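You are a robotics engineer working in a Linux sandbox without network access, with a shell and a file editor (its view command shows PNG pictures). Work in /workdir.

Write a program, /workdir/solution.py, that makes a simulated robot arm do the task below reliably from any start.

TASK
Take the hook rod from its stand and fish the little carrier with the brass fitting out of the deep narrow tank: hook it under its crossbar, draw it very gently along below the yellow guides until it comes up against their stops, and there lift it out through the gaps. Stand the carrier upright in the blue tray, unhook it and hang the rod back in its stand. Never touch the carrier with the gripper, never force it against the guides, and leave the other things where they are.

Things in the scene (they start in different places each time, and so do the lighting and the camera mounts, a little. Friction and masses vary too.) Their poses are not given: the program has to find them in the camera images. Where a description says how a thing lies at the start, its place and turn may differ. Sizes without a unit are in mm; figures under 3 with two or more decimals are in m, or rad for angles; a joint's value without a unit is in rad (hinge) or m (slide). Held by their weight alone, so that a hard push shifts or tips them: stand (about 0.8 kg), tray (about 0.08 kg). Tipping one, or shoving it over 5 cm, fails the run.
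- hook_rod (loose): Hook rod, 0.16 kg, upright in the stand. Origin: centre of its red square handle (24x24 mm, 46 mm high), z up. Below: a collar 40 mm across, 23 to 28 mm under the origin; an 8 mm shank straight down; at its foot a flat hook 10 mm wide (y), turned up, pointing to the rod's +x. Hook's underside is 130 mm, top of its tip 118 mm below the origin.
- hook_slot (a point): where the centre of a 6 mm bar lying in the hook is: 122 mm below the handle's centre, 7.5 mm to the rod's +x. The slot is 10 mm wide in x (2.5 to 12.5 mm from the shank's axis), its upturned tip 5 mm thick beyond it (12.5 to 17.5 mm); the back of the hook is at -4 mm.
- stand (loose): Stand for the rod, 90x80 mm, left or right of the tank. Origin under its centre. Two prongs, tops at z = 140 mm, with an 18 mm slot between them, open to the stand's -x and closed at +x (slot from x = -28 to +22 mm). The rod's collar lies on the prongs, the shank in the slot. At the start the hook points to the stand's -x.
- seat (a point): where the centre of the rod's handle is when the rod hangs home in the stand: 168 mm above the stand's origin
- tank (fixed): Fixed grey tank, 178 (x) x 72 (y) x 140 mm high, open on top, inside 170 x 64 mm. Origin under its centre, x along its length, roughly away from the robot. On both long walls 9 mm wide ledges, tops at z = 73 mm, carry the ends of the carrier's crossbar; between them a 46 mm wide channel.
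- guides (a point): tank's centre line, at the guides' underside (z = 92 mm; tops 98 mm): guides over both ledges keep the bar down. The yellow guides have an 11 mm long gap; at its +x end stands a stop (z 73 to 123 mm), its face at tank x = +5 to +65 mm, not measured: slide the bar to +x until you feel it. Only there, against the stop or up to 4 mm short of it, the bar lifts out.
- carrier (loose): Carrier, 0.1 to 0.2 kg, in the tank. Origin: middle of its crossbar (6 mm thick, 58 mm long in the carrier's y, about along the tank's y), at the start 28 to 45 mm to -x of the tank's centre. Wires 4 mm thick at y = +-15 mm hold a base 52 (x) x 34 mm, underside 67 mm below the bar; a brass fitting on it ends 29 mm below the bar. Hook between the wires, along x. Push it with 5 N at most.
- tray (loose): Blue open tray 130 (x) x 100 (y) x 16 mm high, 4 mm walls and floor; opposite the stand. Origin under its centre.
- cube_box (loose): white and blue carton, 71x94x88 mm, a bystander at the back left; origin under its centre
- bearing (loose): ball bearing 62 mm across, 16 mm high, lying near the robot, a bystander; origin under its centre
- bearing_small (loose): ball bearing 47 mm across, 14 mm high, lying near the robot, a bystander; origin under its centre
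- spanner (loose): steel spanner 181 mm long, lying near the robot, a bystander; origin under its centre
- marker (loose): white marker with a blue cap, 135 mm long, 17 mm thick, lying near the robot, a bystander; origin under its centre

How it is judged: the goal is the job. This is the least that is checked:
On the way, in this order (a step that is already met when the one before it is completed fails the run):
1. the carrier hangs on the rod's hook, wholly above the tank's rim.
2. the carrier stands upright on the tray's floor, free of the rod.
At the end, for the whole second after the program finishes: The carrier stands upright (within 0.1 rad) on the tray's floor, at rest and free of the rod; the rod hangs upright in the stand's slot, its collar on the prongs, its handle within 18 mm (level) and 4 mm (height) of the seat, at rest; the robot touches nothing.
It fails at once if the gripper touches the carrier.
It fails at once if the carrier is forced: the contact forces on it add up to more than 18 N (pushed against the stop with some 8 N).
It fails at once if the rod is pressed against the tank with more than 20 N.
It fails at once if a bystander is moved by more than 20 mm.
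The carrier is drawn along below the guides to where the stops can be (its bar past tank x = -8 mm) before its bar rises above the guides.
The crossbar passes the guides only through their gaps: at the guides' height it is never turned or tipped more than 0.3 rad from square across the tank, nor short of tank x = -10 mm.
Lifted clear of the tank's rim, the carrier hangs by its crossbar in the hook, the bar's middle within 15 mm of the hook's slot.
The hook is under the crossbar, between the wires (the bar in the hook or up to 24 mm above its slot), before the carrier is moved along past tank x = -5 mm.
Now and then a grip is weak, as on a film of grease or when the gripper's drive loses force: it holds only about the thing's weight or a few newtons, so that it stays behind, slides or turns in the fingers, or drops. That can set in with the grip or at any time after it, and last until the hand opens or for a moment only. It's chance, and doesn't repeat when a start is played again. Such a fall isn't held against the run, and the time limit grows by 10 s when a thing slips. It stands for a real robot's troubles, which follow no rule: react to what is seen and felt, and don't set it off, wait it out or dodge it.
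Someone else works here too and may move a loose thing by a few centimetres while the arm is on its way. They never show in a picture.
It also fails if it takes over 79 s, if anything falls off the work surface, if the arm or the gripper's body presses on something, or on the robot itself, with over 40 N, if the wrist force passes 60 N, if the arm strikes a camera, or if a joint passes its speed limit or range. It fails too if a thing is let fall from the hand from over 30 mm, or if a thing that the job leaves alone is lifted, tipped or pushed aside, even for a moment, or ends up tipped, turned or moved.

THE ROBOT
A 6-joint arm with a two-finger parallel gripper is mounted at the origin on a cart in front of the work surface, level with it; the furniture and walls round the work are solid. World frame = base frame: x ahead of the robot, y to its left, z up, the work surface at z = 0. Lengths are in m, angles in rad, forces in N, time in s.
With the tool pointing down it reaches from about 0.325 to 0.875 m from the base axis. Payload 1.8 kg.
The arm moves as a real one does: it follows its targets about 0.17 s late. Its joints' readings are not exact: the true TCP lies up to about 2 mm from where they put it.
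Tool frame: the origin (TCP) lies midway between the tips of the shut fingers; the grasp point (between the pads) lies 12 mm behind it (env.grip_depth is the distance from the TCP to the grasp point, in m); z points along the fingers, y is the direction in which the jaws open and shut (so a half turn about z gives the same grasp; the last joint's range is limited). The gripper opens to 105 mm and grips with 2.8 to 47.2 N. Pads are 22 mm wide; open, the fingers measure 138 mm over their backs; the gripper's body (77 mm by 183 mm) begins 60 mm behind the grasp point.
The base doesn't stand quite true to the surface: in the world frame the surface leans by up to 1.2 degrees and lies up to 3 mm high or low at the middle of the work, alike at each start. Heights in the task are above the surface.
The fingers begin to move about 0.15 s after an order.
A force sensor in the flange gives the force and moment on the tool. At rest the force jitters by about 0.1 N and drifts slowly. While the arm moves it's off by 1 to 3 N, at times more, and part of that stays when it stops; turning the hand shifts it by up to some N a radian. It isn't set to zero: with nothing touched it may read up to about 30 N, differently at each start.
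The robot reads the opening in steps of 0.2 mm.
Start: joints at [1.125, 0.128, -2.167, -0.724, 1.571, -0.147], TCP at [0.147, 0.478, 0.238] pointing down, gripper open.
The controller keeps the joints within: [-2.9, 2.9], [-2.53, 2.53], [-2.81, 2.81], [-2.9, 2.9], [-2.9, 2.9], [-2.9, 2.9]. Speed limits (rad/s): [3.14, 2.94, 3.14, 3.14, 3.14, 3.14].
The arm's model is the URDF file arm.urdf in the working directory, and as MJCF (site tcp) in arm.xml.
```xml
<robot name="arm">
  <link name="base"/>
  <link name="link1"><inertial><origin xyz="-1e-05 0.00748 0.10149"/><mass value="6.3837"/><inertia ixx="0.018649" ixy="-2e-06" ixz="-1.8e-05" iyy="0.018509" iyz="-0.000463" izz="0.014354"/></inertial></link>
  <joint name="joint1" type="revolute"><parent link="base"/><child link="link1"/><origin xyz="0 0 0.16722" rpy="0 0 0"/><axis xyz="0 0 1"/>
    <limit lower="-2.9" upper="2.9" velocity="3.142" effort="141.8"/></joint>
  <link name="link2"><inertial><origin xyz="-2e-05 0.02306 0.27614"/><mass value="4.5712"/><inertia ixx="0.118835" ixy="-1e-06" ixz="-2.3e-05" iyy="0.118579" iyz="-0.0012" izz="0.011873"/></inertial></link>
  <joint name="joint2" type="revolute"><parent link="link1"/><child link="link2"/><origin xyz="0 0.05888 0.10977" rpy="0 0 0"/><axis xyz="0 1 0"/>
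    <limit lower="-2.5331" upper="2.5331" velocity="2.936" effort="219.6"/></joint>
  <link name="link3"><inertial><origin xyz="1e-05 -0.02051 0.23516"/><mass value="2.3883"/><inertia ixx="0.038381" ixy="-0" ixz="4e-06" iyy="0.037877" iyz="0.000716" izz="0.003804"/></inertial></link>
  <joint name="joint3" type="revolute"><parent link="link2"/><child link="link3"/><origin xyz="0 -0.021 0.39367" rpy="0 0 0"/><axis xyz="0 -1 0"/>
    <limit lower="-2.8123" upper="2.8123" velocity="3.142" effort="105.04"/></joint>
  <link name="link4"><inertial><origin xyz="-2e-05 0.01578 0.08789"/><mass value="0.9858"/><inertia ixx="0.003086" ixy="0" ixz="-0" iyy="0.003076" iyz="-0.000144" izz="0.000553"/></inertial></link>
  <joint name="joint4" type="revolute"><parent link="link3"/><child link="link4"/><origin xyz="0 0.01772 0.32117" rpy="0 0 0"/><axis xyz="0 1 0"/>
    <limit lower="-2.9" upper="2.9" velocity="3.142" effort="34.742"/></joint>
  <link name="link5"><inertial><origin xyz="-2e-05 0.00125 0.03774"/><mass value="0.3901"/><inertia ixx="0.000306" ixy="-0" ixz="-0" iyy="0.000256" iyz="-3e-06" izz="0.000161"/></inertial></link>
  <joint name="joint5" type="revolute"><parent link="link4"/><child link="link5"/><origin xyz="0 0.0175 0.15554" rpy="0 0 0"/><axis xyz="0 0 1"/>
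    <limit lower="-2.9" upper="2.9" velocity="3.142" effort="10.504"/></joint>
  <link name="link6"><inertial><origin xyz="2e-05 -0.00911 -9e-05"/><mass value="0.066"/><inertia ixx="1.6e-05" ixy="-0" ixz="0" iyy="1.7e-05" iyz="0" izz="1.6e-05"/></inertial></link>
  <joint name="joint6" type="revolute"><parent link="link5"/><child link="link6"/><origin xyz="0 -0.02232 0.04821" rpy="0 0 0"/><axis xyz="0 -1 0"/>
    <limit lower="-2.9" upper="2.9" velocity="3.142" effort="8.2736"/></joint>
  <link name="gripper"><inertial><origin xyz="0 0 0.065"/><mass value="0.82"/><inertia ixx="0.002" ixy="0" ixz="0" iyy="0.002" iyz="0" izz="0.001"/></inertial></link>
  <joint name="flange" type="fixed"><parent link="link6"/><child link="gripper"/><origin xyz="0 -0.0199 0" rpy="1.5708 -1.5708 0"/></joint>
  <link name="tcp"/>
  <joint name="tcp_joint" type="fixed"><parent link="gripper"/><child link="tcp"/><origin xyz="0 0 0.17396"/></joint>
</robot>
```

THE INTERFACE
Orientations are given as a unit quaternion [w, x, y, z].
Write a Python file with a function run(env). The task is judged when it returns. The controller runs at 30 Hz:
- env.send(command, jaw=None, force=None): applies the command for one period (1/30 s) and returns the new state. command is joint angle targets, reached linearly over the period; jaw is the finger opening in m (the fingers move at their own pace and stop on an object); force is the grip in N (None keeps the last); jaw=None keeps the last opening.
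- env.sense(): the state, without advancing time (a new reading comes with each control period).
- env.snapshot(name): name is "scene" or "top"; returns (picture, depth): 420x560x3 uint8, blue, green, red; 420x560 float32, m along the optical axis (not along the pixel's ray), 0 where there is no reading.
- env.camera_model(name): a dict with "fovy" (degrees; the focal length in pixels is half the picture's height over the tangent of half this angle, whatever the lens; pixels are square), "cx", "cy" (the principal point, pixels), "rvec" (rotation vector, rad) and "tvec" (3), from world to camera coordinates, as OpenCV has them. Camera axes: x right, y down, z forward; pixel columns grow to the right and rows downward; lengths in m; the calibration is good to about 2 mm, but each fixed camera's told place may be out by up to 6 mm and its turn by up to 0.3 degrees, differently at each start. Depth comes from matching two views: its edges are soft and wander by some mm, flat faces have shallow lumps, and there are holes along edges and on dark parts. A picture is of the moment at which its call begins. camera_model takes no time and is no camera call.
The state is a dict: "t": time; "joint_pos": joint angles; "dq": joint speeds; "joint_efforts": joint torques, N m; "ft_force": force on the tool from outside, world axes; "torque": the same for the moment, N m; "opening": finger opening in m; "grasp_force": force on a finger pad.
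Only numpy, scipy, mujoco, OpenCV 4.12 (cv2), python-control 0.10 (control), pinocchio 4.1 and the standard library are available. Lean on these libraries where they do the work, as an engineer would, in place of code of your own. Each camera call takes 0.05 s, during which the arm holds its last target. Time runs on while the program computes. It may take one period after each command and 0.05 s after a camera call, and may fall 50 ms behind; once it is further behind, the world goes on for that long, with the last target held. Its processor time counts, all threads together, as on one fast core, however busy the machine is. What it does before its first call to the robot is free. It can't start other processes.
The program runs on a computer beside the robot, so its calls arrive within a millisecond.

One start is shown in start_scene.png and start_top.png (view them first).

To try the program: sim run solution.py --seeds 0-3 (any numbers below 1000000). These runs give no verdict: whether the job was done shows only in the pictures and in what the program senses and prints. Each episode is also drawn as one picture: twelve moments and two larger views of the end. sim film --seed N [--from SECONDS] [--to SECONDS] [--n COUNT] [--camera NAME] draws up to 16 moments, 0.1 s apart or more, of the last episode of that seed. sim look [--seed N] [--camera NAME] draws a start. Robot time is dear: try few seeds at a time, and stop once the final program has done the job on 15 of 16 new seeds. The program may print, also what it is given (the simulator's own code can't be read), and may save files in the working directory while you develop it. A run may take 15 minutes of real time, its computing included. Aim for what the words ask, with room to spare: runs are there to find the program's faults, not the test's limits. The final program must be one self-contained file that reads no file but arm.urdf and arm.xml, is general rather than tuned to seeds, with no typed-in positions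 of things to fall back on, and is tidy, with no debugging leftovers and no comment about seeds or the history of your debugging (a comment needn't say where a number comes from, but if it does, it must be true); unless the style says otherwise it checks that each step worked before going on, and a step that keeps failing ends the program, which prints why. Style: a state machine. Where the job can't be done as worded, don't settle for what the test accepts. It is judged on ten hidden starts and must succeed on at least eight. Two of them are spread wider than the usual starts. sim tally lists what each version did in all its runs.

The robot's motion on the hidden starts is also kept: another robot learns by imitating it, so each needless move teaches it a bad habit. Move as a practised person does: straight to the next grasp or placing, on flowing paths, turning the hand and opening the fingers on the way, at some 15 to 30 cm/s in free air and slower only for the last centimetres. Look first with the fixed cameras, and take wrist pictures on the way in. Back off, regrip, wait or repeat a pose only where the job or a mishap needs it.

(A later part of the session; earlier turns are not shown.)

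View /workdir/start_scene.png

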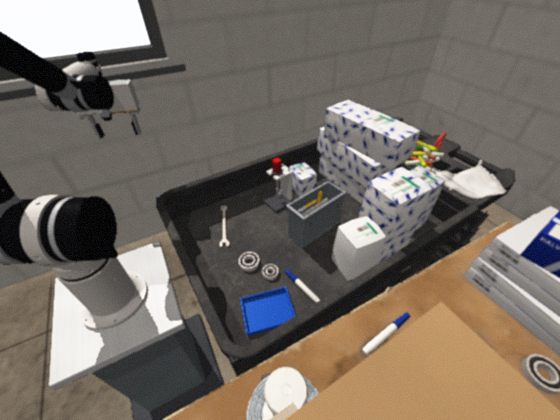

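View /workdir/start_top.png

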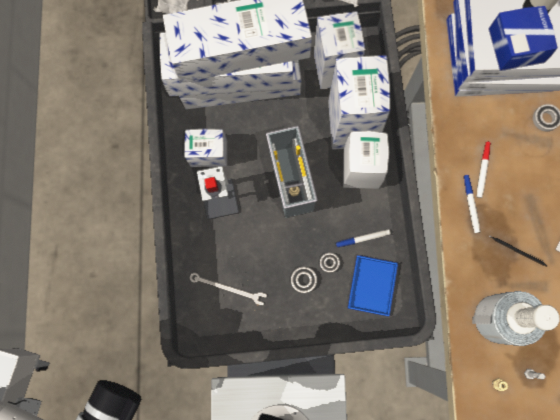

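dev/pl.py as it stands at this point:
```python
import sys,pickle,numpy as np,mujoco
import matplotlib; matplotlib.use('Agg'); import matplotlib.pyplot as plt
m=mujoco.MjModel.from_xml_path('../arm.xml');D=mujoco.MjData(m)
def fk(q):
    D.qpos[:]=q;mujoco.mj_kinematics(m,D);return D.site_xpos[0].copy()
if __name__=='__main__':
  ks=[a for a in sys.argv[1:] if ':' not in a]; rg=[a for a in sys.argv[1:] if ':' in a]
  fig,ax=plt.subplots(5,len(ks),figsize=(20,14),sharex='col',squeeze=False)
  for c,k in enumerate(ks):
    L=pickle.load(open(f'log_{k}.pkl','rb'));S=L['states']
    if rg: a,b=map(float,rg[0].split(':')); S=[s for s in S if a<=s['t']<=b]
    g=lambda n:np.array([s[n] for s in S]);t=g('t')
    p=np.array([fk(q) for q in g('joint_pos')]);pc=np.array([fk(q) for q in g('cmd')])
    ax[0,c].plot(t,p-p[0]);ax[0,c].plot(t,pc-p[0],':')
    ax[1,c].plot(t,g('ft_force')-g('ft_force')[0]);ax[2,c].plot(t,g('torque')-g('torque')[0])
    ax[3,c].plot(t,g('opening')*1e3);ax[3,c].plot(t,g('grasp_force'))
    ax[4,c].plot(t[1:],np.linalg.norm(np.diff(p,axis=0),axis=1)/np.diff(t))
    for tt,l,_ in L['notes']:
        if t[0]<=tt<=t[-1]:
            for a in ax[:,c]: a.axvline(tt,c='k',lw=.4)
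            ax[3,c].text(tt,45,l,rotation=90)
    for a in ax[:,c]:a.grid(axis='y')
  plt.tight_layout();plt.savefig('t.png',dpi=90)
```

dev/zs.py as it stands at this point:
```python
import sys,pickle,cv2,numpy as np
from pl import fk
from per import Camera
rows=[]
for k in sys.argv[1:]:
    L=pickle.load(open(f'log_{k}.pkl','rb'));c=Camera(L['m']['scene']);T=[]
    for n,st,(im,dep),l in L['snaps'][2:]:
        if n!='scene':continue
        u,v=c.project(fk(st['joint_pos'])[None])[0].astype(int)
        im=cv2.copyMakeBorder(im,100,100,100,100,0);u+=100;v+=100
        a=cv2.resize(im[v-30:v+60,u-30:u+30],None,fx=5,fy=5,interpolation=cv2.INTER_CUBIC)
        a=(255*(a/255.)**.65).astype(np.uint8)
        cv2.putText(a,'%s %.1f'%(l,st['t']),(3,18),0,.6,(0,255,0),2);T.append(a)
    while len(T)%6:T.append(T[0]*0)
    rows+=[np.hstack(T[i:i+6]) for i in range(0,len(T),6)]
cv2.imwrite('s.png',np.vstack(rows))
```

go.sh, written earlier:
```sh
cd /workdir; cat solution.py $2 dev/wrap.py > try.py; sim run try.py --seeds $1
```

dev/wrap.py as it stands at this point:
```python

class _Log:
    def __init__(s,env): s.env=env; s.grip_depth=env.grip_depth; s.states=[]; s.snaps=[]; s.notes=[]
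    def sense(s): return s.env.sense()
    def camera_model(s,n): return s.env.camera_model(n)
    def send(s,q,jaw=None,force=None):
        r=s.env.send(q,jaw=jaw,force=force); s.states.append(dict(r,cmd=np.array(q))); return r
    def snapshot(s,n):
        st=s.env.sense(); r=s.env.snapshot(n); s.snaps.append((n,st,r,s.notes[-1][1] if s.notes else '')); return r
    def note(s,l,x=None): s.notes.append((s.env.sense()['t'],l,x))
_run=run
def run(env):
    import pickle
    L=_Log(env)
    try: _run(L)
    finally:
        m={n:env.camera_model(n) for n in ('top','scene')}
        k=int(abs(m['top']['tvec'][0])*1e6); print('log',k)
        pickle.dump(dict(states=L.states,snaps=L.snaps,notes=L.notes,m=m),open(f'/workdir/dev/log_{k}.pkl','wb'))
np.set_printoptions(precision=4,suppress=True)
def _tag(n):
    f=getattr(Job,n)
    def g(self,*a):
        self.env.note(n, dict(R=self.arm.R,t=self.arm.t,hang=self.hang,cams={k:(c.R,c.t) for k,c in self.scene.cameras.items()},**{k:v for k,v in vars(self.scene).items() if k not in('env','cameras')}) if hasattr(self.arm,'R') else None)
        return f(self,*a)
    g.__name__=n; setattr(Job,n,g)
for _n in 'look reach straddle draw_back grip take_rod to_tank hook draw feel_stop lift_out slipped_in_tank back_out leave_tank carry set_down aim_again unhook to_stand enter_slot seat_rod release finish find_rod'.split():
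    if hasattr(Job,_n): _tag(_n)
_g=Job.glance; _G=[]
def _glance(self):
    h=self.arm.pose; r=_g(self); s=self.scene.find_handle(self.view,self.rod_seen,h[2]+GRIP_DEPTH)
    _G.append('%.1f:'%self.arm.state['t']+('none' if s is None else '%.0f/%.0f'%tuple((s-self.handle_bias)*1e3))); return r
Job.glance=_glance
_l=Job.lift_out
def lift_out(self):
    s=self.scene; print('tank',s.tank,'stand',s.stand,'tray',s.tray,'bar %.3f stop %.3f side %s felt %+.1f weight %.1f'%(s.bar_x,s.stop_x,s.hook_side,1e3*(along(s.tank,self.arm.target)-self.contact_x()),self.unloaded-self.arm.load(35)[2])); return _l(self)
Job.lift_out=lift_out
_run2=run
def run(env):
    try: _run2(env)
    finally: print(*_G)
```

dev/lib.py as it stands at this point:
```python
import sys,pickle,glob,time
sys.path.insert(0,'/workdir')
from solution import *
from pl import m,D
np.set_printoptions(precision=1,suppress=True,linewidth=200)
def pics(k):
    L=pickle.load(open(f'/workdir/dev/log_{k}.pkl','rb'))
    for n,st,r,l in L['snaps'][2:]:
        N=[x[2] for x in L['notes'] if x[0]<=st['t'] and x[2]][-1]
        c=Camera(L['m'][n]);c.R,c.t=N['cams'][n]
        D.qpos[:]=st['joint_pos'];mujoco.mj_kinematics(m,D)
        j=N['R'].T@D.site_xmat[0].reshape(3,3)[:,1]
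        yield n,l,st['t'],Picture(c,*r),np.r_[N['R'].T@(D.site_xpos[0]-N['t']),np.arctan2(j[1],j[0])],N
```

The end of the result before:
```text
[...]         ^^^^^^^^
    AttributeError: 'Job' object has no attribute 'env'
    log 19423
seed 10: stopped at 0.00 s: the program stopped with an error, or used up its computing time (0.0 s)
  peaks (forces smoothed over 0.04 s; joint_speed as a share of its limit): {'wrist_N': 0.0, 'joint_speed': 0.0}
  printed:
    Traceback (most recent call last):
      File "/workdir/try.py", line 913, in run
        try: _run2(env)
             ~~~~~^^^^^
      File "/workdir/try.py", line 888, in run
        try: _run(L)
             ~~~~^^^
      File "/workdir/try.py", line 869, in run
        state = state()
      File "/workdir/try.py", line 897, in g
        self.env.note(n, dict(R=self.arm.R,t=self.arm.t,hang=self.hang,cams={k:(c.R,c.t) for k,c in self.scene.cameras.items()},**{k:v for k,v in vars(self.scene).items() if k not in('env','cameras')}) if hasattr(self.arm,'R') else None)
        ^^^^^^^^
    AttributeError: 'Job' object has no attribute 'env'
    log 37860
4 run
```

```bash
cd /workdir; sed -i 's/self.env.note/self.arm.env.note/' dev/wrap.py; rm dev/log_{28102,19423,37860}.pkl; sh dev/go.sh 4,8,9,10 2>&1 | tail -40
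```

```text
seed 4: ran (22.47 s, 0.06 s of it while the program computed)
  peaks (forces smoothed over 0.04 s; joint_speed as a share of its limit): {'wrist_N': 4.51, 'joint_speed': 0.38}
  printed:
    tank [ 0.6295 -0.0816  0.2812] stand [ 0.5652  0.0603 -0.2975] tray [ 0.4586 -0.2162 -0.225 ] bar -0.029 stop 0.062 side 1 felt +0.6 weight 1.4
    The carrier stands in the tray and the rod hangs in its stand.
    log 24074
    3.9:-4/-2 4.4:1/-1 6.1:-2/-1 8.4:-2/0 11.8:-4/0 13.7:-4/-2 15.6:1/1 16.4:1/0 17.3:2/0 18.9:1/-1
seed 8: ran (21.65 s, 0.07 s of it while the program computed)
  peaks (forces smoothed over 0.04 s; joint_speed as a share of its limit): {'wrist_N': 4.49, 'joint_speed': 0.36}; upsets: ['tray was moved 16 mm at 15.0 s']
  printed:
    tank [ 0.588  -0.0422 -0.0938] stand [ 0.5317  0.1398 -0.0475] tray [ 0.4395 -0.207  -0.15  ] bar -0.039 stop 0.030 side 1 felt +1.1 weight 1.2
    The carrier stands in the tray and the rod hangs in its stand.
    log 28102
    3.6:3/-1 4.1:1/-1 5.8:1/1 8.0:0/0 10.9:0/-1 12.9:0/-1 14.6:0/1 15.4:1/0 16.3:1/-2 18.1:0/1
seed 9: ran (23.32 s, 0.1 s of it while the program computed)
  peaks (forces smoothed over 0.04 s; joint_speed as a share of its limit): {'wrist_N': 4.81, 'joint_speed': 0.34}; upsets: ['tray was moved 22 mm at 16.5 s']
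  printed:
    tank [ 0.5254 -0.047  -0.125 ] stand [ 0.4465 -0.2381  0.1925] tray [0.5403 0.1674 0.3   ] bar -0.031 stop 0.049 side 1 felt +1.6 weight 1.6
    The carrier stands in the tray and the rod hangs in its stand.
    log 19423
    4.6:3/-2 5.1:1/-2 6.9:0/2 9.1:0/1 12.4:0/1 14.3:0/1 16.0:-1/3 16.9:0/3 17.7:-1/1 19.8:1/1
seed 10: ran (21.3 s, 0.05 s of it while the program computed)
  peaks (forces smoothed over 0.04 s; joint_speed as a share of its limit): {'wrist_N': 6.99, 'joint_speed': 0.36}
  printed:
    tank [ 0.5624 -0.0334 -0.225 ] stand [ 0.5011  0.1046 -0.255 ] tray [ 0.4973 -0.1725  0.225 ] bar -0.029 stop 0.050 side 1 felt -0.5 weight 1.6
    The carrier stands in the tray and the rod hangs in its stand.
    log 37860
    3.6:0/3 4.1:1/2 5.7:-1/2 7.9:-1/2 10.8:-2/3 12.8:-2/1 14.3:-4/4 15.2:-5/6 16.1:-4/5 17.7:-1/2
seed 4 drawn, picture: /workdir/pics/film_24_4.png
seed 8 drawn, picture: /workdir/pics/film_24_8.png
seed 9 drawn, picture: /workdir/pics/film_24_9.png
seed 10 drawn, picture: /workdir/pics/film_24_10.png
4 run
```

```bash
cd /workdir/dev; python pl.py 37860 19423; python zs.py 37860
```

View /workdir/dev/t.png

View /workdir/dev/s.png

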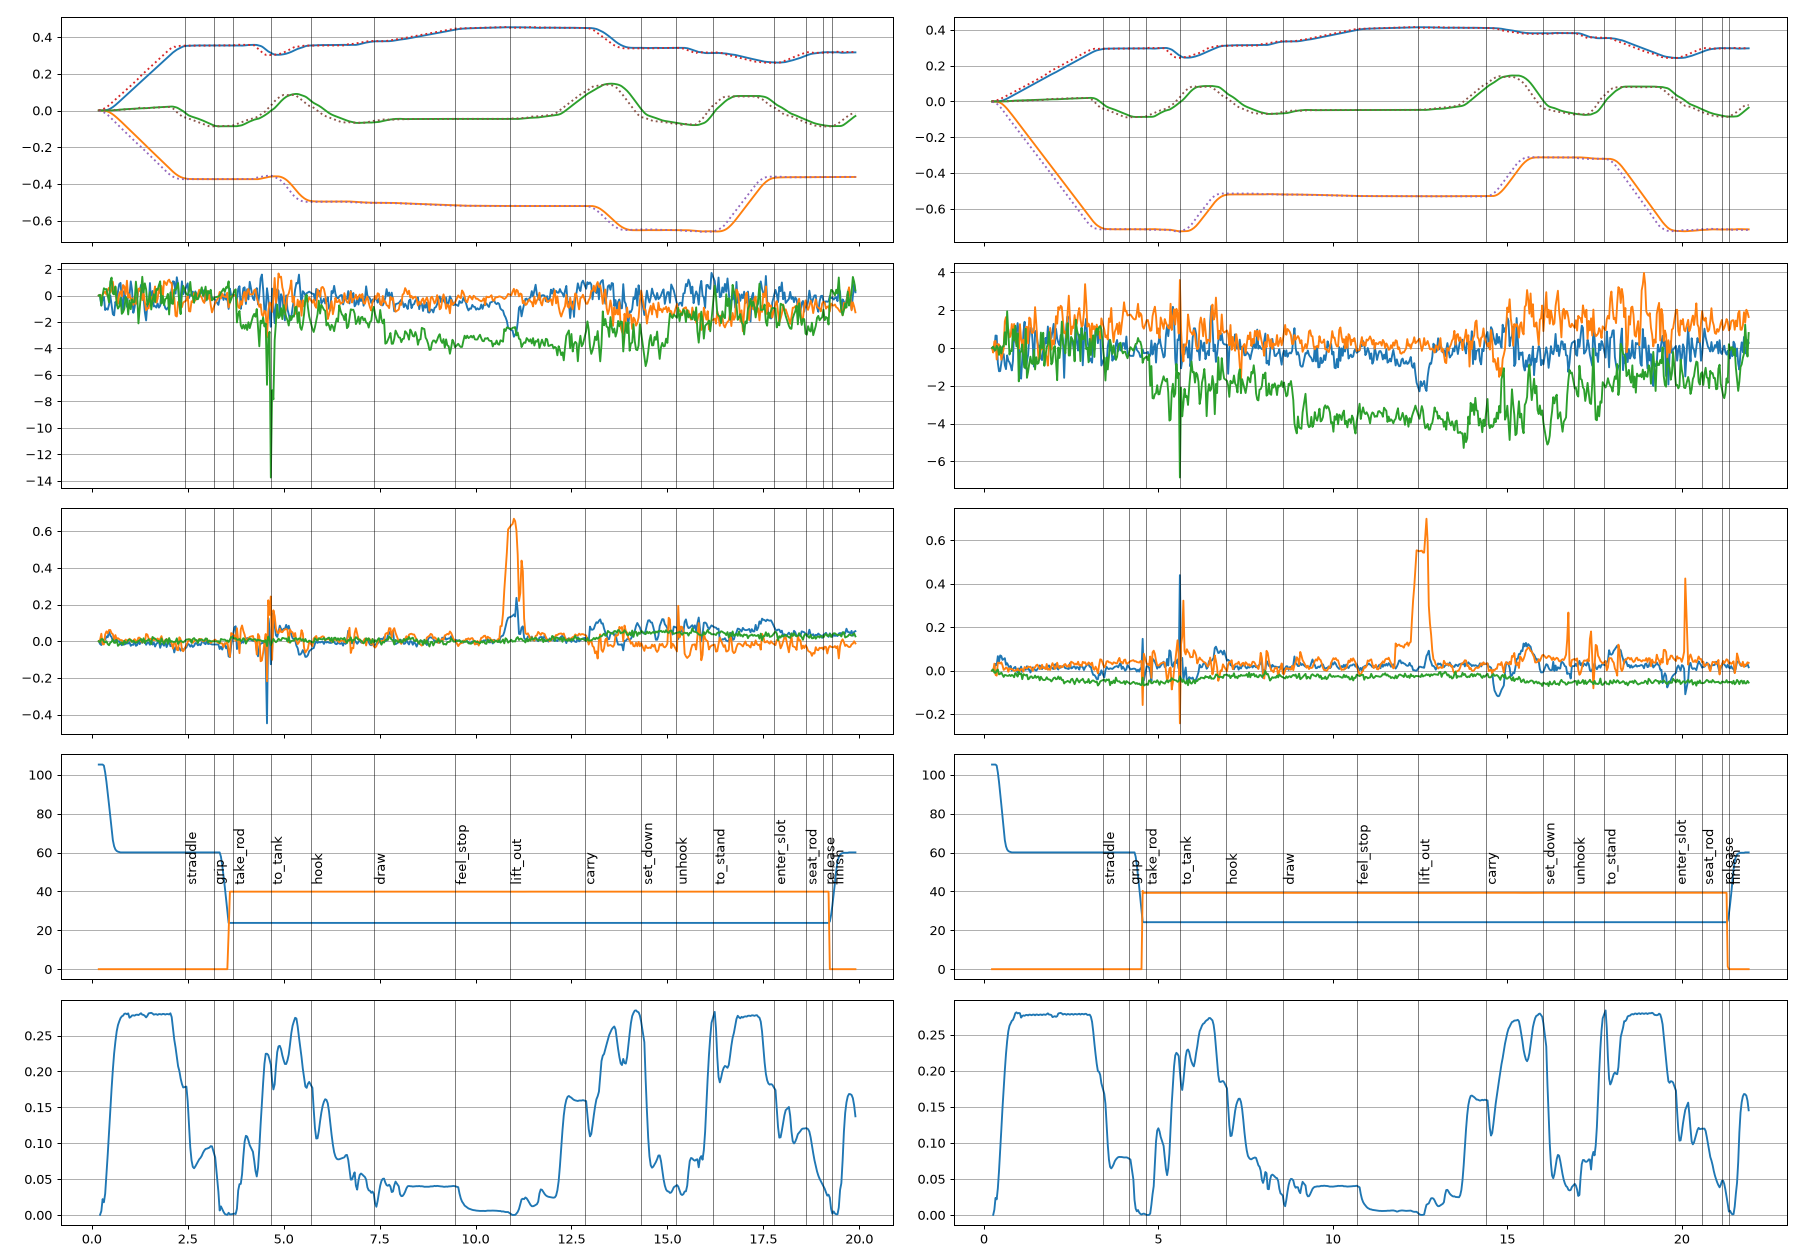

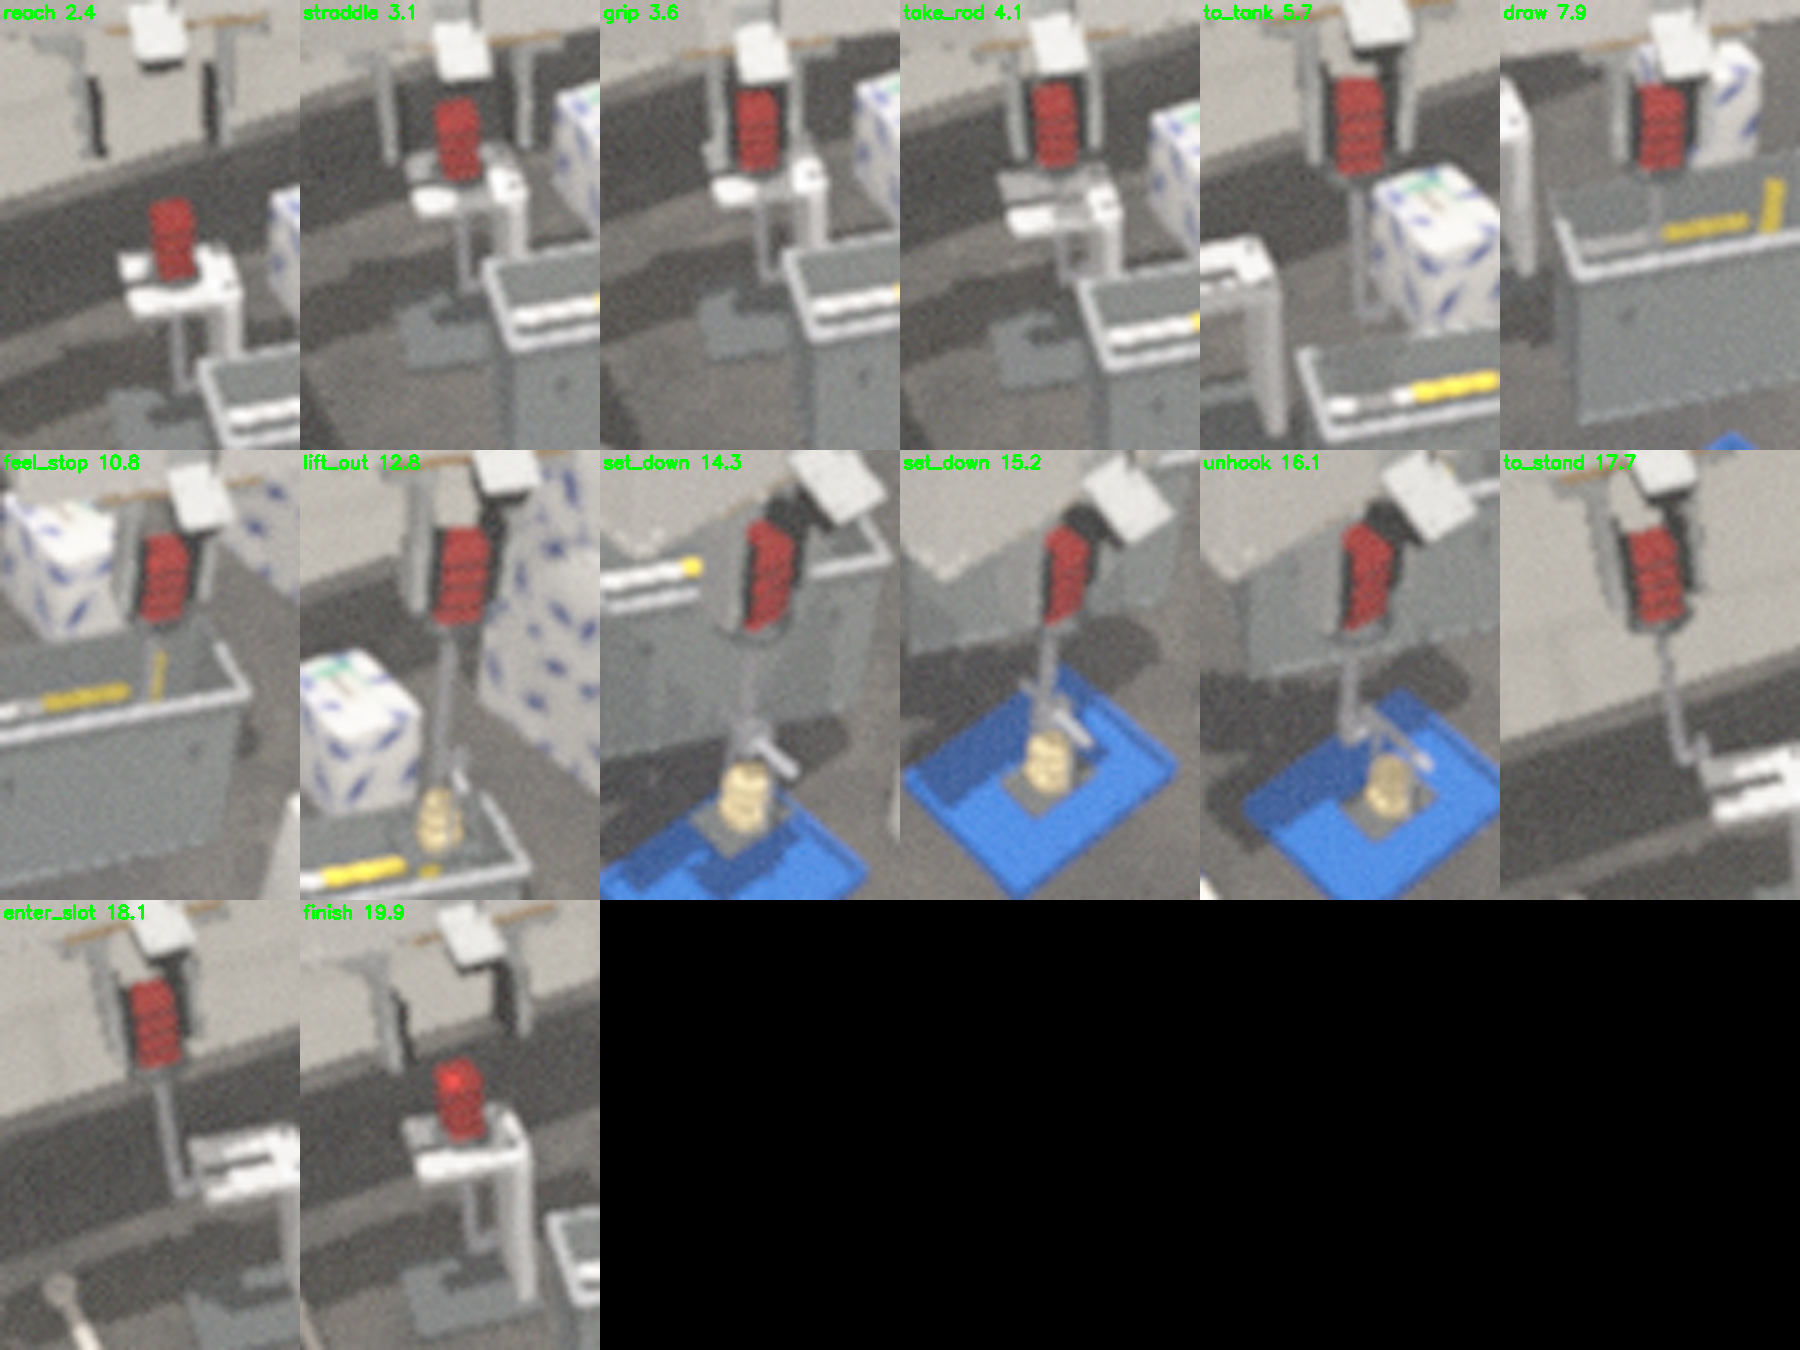

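```bash
cd /workdir/dev; cat > st.py <<'E'
from lib import *
from pl import plt
ks=sys.argv[1:]
fig,ax=plt.subplots(2,len(ks),figsize=(20,12),squeeze=False)
for c,k in enumerate(ks):
    L=pickle.load(open(f'log_{k}.pkl','rb'));N=L['notes'][-1][2];st=N['stand'];print(k,(N['rod']-st)[:2]@axis(st[2])[:2]*1e3,(N['rod']-st)[:2]@axis(st[2]+np.pi/2)[:2]*1e3)
    P=[];F=[]
    for s in L['states']:
        D.qpos[:]=s['joint_pos'];mujoco.mj_kinematics(m,D);R=D.site_xmat[0].reshape(3,3)
        p=N['R'].T@(D.site_xpos[0]+R@[0,.0175,.118-GRIP_DEPTH]-N['t'])-[*st[:2],0]
        P.append([p@axis(st[2]),p@axis(st[2]+np.pi/2),p[2]]);F.append(s['torque'][:2])
    P=np.array(P)*1e3;F=np.array(F);J=np.linalg.norm(F-np.roll(F,3,0),axis=1)>.2
    P[(abs(P[:,1])>30)]=np.nan
    ax[0,c].plot(P[:,0],P[:,2],'.-');ax[0,c].plot(P[J,0],P[J,2],'ro');ax[0,c].plot([42,-28,-28,42],[140,140,132,132],'k');ax[0,c].set_xlim(-70,45);ax[0,c].set_ylim(40,200);ax[0,c].grid()
    ax[1,c].plot(P[:,1],P[:,2],'.-');ax[1,c].plot(P[J,1],P[J,2],'ro');ax[1,c].set_xlim(-15,15);ax[1,c].set_ylim(40,200);ax[1,c].grid()
plt.tight_layout();plt.savefig('t.png',dpi=80)
E
python st.py 37860 19423 28102 24074
```

View /workdir/dev/t.png

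```text
37860 2.9990500679146117 0.04999116707084506
19423 1.9999999999999831 0.49999999999997646
28102 2.025024583127105 -2.504874917708771
24074 -4.500000000000046 0.9999999999999913
```

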